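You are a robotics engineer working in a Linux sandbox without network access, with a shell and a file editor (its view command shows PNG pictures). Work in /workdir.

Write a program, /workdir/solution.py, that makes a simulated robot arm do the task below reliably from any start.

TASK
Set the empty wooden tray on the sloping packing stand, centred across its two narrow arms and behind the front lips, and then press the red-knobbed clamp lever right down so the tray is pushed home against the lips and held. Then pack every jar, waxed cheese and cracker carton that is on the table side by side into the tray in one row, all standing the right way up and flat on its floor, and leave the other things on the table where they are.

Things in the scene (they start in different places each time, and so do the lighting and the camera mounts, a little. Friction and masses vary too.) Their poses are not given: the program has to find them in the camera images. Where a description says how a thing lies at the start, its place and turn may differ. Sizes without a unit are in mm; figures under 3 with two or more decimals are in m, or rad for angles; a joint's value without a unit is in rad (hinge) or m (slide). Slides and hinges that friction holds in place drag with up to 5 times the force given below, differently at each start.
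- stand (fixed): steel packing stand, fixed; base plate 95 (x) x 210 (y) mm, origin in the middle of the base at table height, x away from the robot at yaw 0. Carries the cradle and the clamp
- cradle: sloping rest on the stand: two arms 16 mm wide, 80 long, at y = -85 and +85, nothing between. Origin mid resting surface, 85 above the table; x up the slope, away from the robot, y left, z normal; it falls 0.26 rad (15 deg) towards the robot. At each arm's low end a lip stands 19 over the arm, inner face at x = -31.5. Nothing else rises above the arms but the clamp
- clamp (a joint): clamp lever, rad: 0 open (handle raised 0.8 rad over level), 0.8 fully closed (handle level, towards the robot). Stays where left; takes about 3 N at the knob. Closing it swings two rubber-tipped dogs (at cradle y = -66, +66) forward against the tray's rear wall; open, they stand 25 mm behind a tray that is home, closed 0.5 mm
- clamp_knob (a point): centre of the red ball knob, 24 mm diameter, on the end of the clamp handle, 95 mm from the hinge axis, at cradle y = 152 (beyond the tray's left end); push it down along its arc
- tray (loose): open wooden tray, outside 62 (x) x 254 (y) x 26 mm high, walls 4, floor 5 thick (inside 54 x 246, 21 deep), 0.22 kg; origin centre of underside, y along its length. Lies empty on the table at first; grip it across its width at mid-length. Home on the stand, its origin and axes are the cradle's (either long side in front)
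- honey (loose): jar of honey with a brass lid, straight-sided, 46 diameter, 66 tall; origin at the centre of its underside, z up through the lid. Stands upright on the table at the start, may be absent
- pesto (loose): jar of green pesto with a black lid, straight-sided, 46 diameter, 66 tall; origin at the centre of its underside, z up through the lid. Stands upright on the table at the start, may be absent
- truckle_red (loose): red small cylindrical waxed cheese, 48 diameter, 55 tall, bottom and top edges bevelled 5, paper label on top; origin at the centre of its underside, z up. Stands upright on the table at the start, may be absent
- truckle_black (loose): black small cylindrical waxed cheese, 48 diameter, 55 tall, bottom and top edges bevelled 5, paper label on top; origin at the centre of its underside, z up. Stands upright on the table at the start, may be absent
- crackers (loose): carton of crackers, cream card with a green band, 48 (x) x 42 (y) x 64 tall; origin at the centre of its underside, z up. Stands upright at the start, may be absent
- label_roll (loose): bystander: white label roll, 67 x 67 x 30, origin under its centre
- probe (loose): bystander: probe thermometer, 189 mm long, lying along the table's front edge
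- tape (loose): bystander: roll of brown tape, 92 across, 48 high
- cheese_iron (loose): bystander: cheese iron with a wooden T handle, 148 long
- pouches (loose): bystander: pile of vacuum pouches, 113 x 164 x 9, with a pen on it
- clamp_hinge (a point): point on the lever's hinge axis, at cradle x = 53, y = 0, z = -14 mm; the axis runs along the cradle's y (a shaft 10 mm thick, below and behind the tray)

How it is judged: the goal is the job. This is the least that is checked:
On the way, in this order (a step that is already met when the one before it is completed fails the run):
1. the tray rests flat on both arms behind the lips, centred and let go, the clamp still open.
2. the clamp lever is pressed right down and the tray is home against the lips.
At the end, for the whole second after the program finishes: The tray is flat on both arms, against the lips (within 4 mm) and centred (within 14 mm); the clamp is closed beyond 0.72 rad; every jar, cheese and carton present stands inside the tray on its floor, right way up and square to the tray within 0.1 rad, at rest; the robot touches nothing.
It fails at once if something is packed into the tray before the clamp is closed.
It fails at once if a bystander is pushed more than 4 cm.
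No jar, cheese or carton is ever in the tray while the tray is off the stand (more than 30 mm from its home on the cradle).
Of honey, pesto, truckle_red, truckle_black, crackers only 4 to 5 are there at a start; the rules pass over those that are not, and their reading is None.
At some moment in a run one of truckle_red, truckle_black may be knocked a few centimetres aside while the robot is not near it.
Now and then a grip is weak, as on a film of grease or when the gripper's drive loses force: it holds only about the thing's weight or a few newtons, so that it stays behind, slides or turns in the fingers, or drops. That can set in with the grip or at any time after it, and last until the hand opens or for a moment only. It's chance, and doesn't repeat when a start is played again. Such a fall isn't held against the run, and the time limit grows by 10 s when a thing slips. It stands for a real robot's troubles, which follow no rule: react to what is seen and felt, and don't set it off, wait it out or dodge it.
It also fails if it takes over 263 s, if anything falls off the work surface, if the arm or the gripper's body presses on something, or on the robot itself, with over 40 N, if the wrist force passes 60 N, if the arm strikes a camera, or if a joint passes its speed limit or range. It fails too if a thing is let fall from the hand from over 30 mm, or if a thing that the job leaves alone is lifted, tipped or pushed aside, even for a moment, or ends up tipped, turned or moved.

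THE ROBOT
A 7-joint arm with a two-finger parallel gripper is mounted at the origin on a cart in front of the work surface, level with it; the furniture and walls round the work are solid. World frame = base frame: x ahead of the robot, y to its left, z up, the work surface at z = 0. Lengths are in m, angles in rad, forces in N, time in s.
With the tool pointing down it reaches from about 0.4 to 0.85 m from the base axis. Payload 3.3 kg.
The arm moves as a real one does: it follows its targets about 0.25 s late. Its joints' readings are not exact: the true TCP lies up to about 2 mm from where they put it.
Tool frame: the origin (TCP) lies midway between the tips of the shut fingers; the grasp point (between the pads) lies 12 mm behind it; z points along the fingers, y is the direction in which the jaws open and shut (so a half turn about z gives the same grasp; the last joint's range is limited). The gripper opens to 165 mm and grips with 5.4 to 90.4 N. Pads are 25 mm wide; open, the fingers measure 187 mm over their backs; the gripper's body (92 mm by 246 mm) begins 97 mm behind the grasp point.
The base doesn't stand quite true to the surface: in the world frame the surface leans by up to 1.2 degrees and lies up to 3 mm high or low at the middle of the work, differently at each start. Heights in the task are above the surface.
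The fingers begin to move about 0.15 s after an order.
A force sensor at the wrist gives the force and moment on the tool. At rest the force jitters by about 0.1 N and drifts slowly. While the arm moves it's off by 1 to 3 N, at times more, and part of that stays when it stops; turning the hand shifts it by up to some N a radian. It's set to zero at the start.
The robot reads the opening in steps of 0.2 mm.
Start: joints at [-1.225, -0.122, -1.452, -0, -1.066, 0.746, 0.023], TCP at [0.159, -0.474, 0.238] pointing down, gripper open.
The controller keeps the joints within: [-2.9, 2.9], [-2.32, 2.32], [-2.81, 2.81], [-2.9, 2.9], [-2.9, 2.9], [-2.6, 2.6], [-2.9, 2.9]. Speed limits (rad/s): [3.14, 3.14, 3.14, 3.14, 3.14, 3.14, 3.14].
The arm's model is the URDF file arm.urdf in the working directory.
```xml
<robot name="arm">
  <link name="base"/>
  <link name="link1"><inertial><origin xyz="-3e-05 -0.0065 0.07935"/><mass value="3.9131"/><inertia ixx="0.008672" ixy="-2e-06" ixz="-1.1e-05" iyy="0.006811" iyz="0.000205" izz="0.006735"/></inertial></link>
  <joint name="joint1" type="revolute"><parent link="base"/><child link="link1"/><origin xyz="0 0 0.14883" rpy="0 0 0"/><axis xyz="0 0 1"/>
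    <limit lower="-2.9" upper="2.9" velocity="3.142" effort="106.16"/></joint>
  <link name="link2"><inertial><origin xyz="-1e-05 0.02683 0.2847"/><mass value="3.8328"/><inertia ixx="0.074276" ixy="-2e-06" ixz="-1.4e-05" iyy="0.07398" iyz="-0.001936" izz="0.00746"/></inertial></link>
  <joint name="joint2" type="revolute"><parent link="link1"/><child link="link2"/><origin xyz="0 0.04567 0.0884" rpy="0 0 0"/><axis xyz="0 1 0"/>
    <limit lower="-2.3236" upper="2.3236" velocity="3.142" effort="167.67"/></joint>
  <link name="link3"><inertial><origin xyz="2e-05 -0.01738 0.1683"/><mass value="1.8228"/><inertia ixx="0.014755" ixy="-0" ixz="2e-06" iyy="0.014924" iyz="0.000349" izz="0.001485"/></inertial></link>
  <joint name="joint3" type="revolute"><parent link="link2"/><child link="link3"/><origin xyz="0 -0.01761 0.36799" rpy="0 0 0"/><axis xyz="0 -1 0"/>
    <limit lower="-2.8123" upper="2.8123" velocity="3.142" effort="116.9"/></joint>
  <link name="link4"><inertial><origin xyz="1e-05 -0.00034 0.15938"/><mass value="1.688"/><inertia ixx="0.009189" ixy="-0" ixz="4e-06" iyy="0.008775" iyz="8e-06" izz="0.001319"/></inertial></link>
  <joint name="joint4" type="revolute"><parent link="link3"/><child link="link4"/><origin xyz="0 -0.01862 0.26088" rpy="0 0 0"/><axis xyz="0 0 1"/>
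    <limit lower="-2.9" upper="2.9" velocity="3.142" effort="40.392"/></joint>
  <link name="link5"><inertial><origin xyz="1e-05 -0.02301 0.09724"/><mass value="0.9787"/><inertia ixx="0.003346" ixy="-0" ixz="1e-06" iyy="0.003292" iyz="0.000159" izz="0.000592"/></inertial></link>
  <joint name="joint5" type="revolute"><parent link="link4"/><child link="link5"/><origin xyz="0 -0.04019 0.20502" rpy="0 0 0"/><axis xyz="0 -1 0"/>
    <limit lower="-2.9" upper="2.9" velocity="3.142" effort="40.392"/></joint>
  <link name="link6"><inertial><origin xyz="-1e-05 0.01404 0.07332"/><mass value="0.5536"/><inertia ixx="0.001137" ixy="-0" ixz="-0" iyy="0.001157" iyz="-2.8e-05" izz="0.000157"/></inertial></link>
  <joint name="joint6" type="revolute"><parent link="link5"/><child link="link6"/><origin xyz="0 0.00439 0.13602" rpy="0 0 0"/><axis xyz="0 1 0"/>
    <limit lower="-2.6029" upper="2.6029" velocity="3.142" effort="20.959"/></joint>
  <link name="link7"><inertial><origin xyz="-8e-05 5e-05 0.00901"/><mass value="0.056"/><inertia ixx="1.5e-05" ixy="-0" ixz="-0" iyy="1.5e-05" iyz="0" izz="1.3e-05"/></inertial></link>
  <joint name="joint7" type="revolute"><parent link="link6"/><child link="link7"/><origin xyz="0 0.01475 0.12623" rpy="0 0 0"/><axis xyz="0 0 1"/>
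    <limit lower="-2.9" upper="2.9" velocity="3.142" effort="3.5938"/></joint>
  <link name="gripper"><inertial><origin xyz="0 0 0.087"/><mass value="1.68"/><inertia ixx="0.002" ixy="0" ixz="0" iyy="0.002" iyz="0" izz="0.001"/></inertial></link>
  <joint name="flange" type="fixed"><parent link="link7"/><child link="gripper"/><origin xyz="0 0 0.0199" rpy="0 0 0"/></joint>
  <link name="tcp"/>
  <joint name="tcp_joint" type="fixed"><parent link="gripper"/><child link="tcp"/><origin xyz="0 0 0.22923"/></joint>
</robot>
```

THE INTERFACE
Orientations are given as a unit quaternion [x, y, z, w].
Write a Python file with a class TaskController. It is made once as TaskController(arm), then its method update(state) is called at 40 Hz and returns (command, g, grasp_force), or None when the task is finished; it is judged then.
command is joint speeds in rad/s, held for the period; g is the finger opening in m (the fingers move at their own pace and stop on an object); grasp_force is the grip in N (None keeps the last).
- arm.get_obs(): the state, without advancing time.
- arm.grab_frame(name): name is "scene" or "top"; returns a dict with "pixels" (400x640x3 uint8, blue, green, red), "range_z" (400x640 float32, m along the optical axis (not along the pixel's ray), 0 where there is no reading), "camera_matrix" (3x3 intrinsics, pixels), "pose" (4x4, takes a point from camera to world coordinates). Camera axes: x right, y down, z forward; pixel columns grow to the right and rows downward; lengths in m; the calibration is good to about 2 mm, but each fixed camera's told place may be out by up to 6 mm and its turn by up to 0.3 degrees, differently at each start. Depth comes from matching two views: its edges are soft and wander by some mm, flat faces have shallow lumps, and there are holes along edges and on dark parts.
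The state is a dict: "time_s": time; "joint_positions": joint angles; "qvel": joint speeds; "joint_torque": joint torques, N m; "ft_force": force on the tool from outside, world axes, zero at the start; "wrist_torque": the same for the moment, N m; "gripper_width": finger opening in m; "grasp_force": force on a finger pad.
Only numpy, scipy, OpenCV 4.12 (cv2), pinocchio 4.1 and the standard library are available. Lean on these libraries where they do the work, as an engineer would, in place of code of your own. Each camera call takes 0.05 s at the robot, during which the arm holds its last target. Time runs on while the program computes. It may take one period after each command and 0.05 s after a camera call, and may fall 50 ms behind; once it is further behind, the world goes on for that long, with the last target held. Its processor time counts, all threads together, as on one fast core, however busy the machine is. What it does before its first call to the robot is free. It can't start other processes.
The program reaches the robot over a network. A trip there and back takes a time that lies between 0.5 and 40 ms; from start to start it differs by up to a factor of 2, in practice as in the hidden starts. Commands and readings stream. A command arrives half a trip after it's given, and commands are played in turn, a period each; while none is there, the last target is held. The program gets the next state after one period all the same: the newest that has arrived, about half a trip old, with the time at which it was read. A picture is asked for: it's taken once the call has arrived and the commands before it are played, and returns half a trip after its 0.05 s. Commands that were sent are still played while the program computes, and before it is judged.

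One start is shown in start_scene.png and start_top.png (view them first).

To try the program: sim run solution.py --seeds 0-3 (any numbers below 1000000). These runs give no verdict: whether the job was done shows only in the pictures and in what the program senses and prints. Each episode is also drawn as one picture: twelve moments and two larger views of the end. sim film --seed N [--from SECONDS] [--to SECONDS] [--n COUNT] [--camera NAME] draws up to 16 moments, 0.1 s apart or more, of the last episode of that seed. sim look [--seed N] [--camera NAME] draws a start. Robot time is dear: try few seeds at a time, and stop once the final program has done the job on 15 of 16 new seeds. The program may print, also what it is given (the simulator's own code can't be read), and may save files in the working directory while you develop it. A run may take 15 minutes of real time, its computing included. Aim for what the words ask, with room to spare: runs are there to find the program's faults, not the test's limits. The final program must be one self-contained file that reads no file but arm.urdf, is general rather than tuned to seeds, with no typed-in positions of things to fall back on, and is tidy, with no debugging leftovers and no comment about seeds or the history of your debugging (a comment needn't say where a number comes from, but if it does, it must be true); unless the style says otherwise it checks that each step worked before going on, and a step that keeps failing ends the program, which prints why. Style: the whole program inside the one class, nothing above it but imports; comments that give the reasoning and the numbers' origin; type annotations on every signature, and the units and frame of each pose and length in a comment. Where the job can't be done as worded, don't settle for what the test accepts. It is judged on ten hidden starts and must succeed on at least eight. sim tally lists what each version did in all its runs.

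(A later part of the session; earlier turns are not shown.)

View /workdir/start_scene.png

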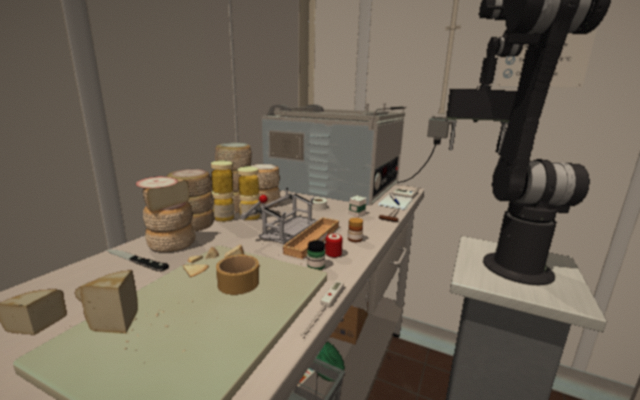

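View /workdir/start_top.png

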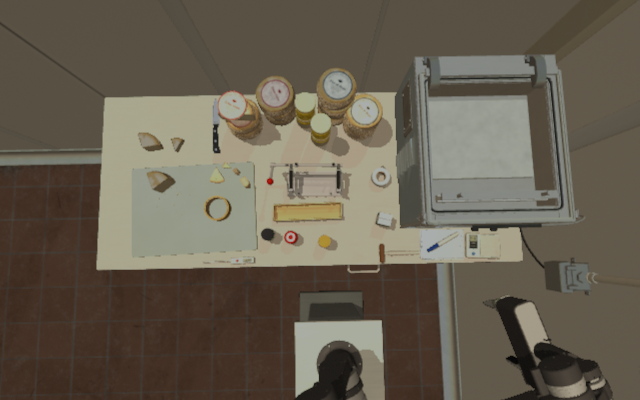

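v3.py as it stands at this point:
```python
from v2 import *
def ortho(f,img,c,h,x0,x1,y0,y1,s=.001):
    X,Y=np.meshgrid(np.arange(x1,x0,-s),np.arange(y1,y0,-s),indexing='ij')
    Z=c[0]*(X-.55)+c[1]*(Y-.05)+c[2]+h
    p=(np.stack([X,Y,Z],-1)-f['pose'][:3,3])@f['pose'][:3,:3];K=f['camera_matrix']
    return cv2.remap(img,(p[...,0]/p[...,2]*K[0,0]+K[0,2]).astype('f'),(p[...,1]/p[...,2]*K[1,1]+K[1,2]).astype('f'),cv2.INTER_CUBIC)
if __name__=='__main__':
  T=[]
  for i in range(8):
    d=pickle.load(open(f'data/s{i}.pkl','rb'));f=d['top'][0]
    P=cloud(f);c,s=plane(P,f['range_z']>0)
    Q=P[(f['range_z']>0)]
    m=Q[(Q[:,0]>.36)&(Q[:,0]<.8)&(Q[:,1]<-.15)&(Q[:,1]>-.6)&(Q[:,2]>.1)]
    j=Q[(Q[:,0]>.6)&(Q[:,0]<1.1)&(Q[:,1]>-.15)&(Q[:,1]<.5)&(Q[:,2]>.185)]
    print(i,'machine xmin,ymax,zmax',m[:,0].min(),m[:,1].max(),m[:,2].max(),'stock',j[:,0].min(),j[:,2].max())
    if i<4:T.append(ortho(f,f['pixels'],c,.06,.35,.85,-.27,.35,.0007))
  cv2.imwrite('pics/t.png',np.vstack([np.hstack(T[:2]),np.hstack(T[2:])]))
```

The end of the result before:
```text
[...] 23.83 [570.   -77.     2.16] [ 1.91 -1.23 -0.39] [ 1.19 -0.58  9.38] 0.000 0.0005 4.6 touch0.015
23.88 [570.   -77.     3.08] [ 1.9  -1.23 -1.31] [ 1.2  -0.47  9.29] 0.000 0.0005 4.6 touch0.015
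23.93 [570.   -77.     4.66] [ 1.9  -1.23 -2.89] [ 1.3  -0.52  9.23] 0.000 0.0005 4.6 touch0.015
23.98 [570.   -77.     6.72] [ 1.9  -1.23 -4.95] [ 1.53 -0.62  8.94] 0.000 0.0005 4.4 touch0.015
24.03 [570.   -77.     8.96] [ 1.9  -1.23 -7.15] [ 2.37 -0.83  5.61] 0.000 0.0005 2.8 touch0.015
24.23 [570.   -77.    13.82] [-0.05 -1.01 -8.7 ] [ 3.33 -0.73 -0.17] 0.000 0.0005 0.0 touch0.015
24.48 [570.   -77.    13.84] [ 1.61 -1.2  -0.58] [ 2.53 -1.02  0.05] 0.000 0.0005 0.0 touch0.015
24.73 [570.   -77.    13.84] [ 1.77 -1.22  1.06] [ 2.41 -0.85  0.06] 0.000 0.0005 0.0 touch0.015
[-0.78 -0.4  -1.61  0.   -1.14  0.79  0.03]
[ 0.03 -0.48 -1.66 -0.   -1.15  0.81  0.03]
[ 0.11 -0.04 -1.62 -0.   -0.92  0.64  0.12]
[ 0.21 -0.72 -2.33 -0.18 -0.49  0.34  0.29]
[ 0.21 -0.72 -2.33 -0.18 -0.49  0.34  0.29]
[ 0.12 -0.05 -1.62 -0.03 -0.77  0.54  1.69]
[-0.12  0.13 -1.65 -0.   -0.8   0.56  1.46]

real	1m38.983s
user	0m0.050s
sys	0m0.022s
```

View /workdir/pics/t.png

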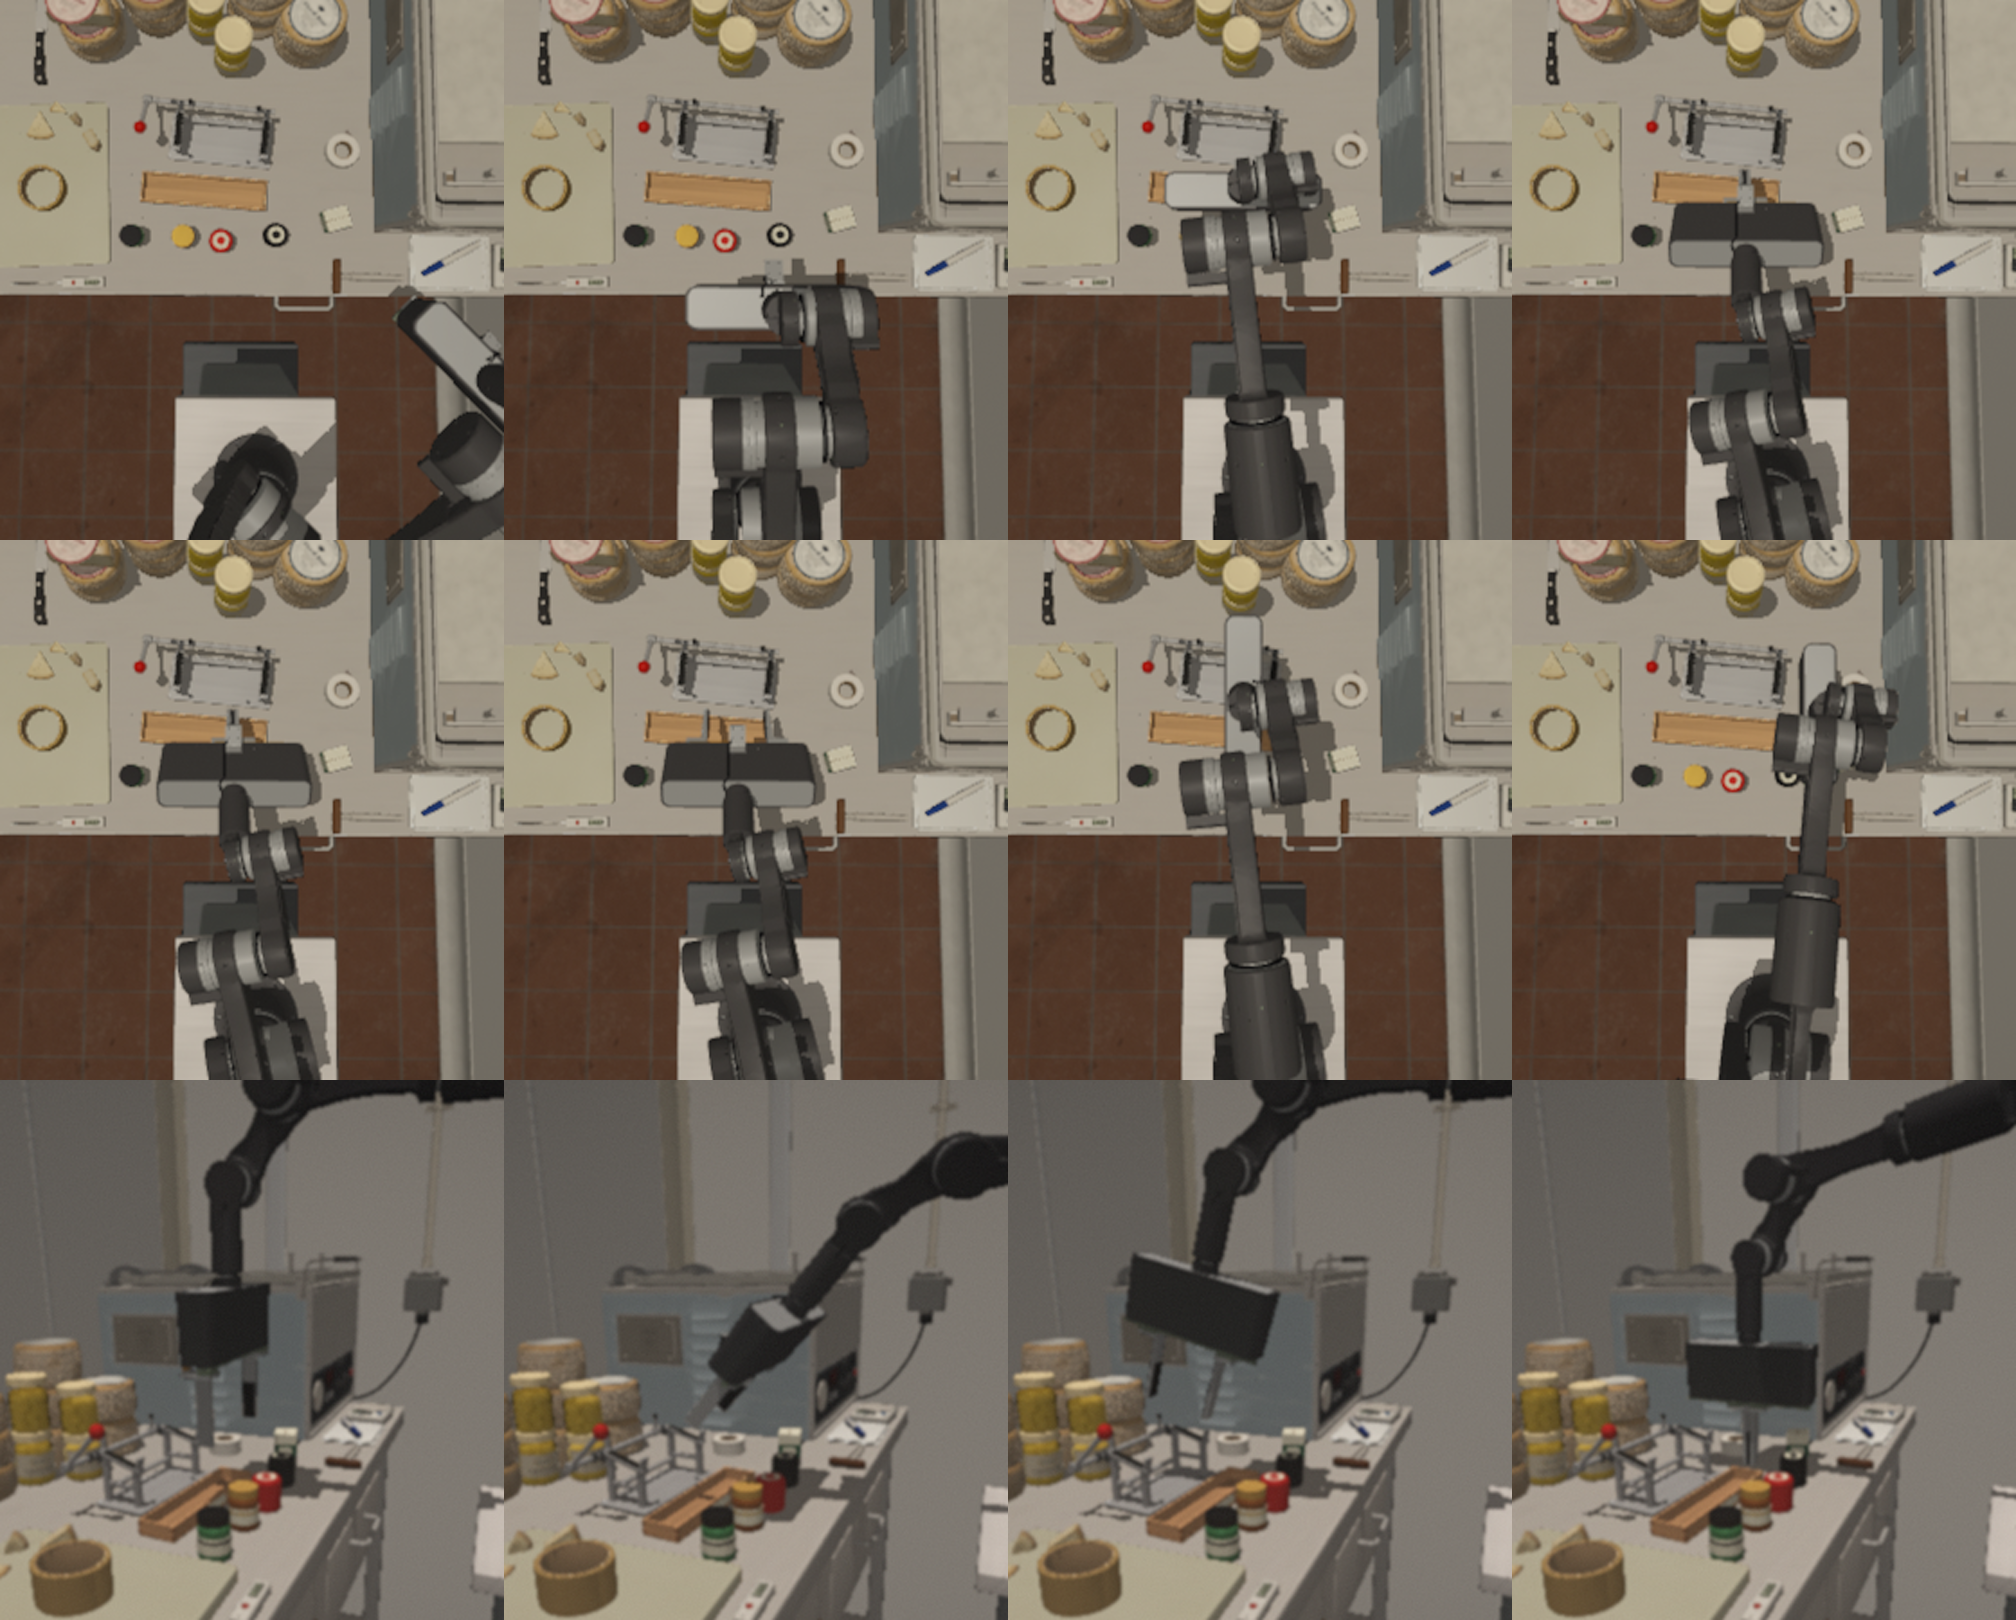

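```bash
cd /workdir; cat > v5.py <<'E'
from v3 import *
np.set_printoptions(precision=1,suppress=True,linewidth=200)
log,pics=pickle.load(open('data/exp1.pkl','rb'))
ims=[]
for k in (1,2,5,6,4):
    p=pics[k];T=p['T'];row=[]
    Qs=[]
    for n in ('top','scene'):
        f=p[n];Q=(cloud(f)[f['range_z']>0]-T[:3,3])@T[:3,:3]*1e3;Qs.append(Q[(abs(Q[:,0])<150)&(abs(Q[:,1])<150)&(Q[:,2]<10)&(Q[:,2]>-480)])
    Q=Qs[0];m=Q[(abs(Q[:,0])<18)&(abs(Q[:,1])<110)&(abs(Q[:,1])>60)&(Q[:,2]>-240)&(Q[:,2]<-170)];z=np.median(m[:,2])
    m=Q[(abs(Q[:,2]-z)<12)&(abs(Q[:,1])>60)]
    print(k,z,len(m),m.min(0),m.max(0),m.mean(0))
    for a in (0,1):
        im=np.zeros((500,300,3),np.uint8)
        for Q,c in zip(Qs,((0,255,0),(0,128,255))): im[(Q[:,2]+485).astype(int),(Q[:,a]+150).astype(int)]=c
        row.append(im)
    ims.append(np.vstack(row))
cv2.imwrite('pics/t.png',cv2.dilate(np.hstack(ims),np.ones((2,2))))
d=pickle.load(open('data/s0.pkl','rb'))
for f in d['top']+[pics[0]['top'],pics[1]['top']]:
    P=cloud(f);c,_=plane(P,f['range_z']>0);h=P[...,2]-(c[0]*(P[...,0]-.55)+c[1]*(P[...,1]-.05)+c[2])
    n,l,st,ce=cv2.connectedComponentsWithStats(((h>.035)&(h<.08)&(P[...,0]<.55)&(P[...,0]>.38)&(abs(P[...,1]-.05)<.25)).astype(np.uint8))
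    print(ce[1:][st[1:,4]>50].ravel())
print('plate',np.median(h[(abs(P[...,0]-.655)<.015)&(abs(P[...,1]-.07)<.05)]),'board',np.median(h[(abs(P[...,0]-.5)<.015)&(abs(P[...,1]-.4)<.05)]))
for y in np.arange(-.21,-.33,-.01):
    print('%.2f'%y,np.array([max(h[(abs(P[...,1]-y)<.005)&(abs(P[...,0]-x)<.015)&(f['range_z']>0)],default=0)*1e3 for x in np.arange(.43,.7,.03)]))
E
python3 v5.py
```

View /workdir/pics/t.png

```text
1 -231.41653543482937 518 [ -30.   -97.7 -236.5] [  58.3  117.6 -220.2] [  -5.3   87.2 -230.8]
2 -231.6596286216124 378 [ -25.6 -123.9 -243. ] [ 122.8  116.2 -219.9] [   0.3   63.5 -231. ]
5 -230.63792360565517 488 [ -26.5  -77.2 -242.6] [  25.8  119.1 -218.8] [  -0.4   56.3 -230.1]
6 -231.32340961930828 301 [ -31.2 -115.9 -238.1] [  49.3  118.9 -219.4] [   1.1   85.9 -230.1]
4 -228.9525361015921 658 [ -37.6 -121.5 -237. ] [  30.9  117.2 -217.1] [ -10.6   -6.8 -227.5]
[386.7 221.2 272.1 230.2 352.7 230.3 301.4 232.  323.  234.3]
[386.8 221.6 272.4 230.6 352.8 229.6 300.8 231.6 322.5 234.4]
[386.5 221.2 272.4 230.9 353.4 229.9 301.5 231.7 322.4 234.1]
[386.5 221.5 272.7 230.6 352.8 229.9 301.  231.6 322.5 234.4]
[386.9 221.2 271.9 230.3 353.  230.3 301.5 231.6 322.4 234.6]
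[386.7 221.2 272.1 230.5 301.4 231.2 353.4 230.5 322.7 233.8]
plate 0.009270643638310571 board 0.021429643872618417
-0.21 [ 4.9  3.6  3.7  6.7  6.2  4.4  4.5 24.5 22.2]
-0.22 [ 4.4  4.6 -0.4  3.4  8.5  2.9  6.4 13.3  7.5]
-0.23 [  5.    2.4 373.1 357.4   5.7  21.5  10.2   0.1 269.4]
-0.24 [  3.8   3.7 371.9 359.  355.6 340.5 338.4 355.  350. ]
-0.25 [  4.6   3.4 372.6 359.7 358.2 361.6 362.  360.4 361.3]
-0.26 [  4.8   6.4 368.  354.9 356.5 356.9 355.7 355.8 355.9]
-0.27 [  3.5   6.4 365.  341.4 345.4 343.3 338.7 337.4 337.5]
-0.28 [  3.1   2.2 360.  338.7 320.4 322.8 316.2 315.5 322.4]
-0.29 [  1.    1.9 356.6 338.9 366.8   0.  288.7 269.9   0. ]
-0.30 [  2.5   6.3 357.2 335.9 365.8 338.  265.3 254.4 255.4]
-0.31 [  5.5   3.1 358.4 337.4 365.5 343.3 248.  246.9 247.1]
-0.32 [  9.1  11.4 360.4 338.3 365.5 345.1 231.7 248.3 243.8]
-0.33 [ 11.8  12.4 356.4 338.5 392.1 358.9 233.7 248.6 247. ]
```

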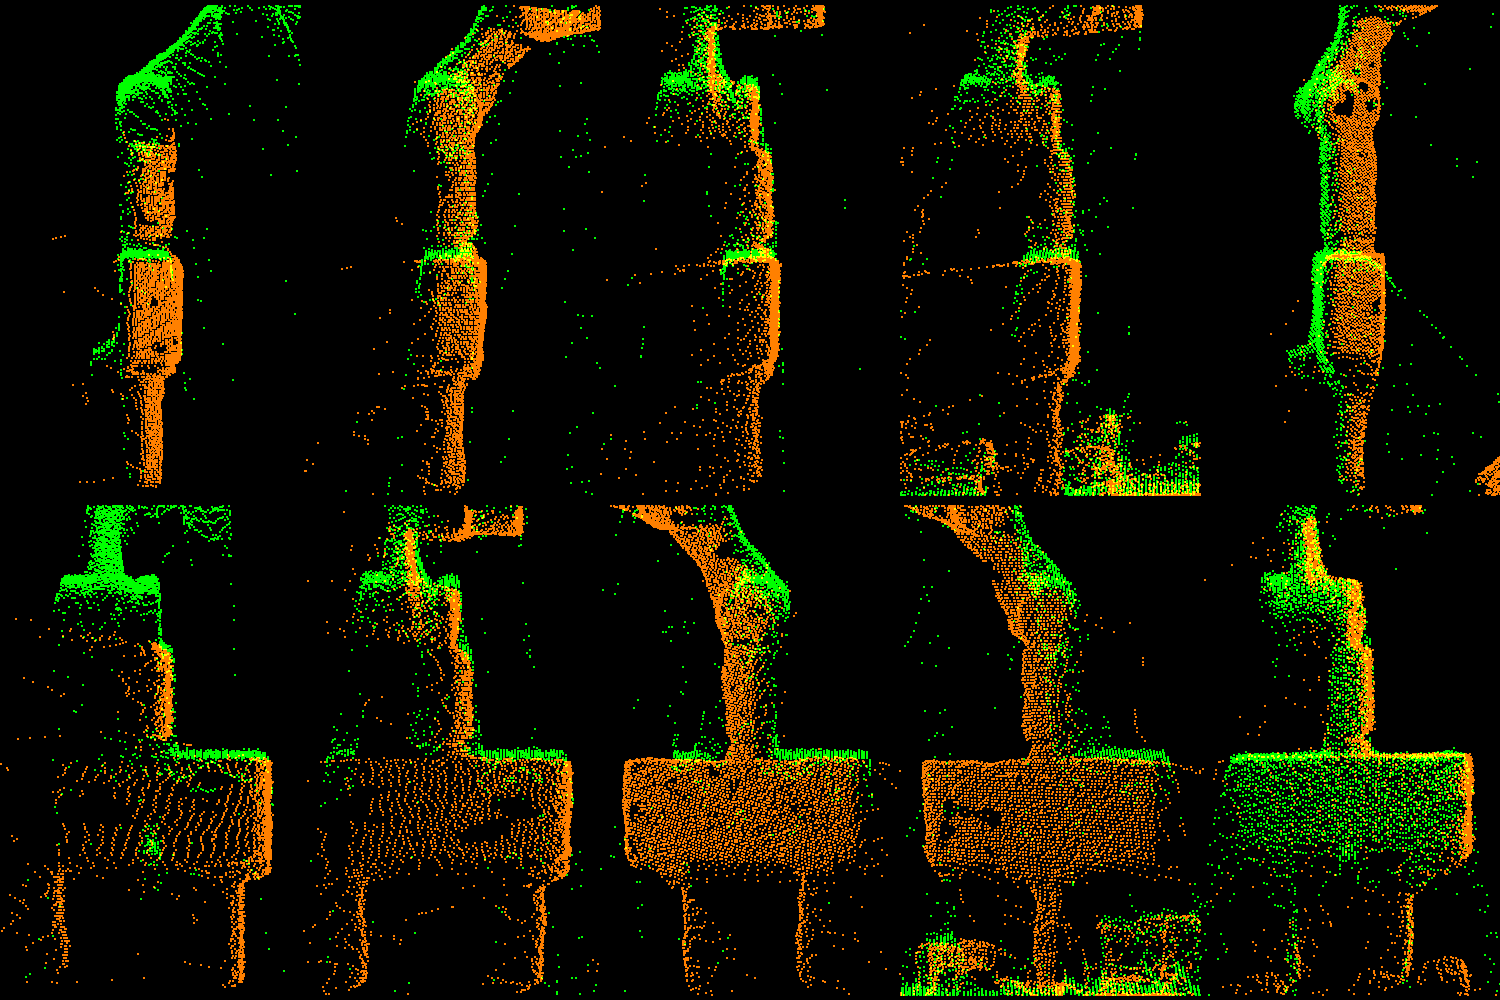

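```bash
cd /workdir; cat > v6.py <<'E'
from v3 import *
log,pics=pickle.load(open('data/exp1.pkl','rb'))
ims=[]
for k in (1,2,5,6):
    p=pics[k];T=p['T'];f=p['top']
    Y,X=np.meshgrid(np.arange(.15,0,-.0003),np.arange(-.06,.06,.0003),indexing='ij')
    W=np.stack([X,Y,0*X-.2315],-1)@T[:3,:3].T+T[:3,3]
    c=(W-f['pose'][:3,3])@f['pose'][:3,:3];K=f['camera_matrix']
    u,v=(c[...,0]/c[...,2]*K[0,0]+K[0,2]).astype('f'),(c[...,1]/c[...,2]*K[1,1]+K[1,2]).astype('f')
    a=cv2.remap(f['pixels'],u,v,cv2.INTER_CUBIC);z=cv2.remap(f['range_z'],u,v,cv2.INTER_NEAREST)
    b=cv2.applyColorMap(np.clip(200-(z-c[...,2])*1500,0,255).astype(np.uint8),cv2.COLORMAP_TURBO);b[z==0]=0
    for im in (a,b): cv2.rectangle(im,(100,100),(300,499),(255,0,255),1)
    ims.append(np.vstack([a,b]))
cv2.imwrite('pics/t.png',np.hstack(ims))
E
python3 v6.py
```

View /workdir/pics/t.png

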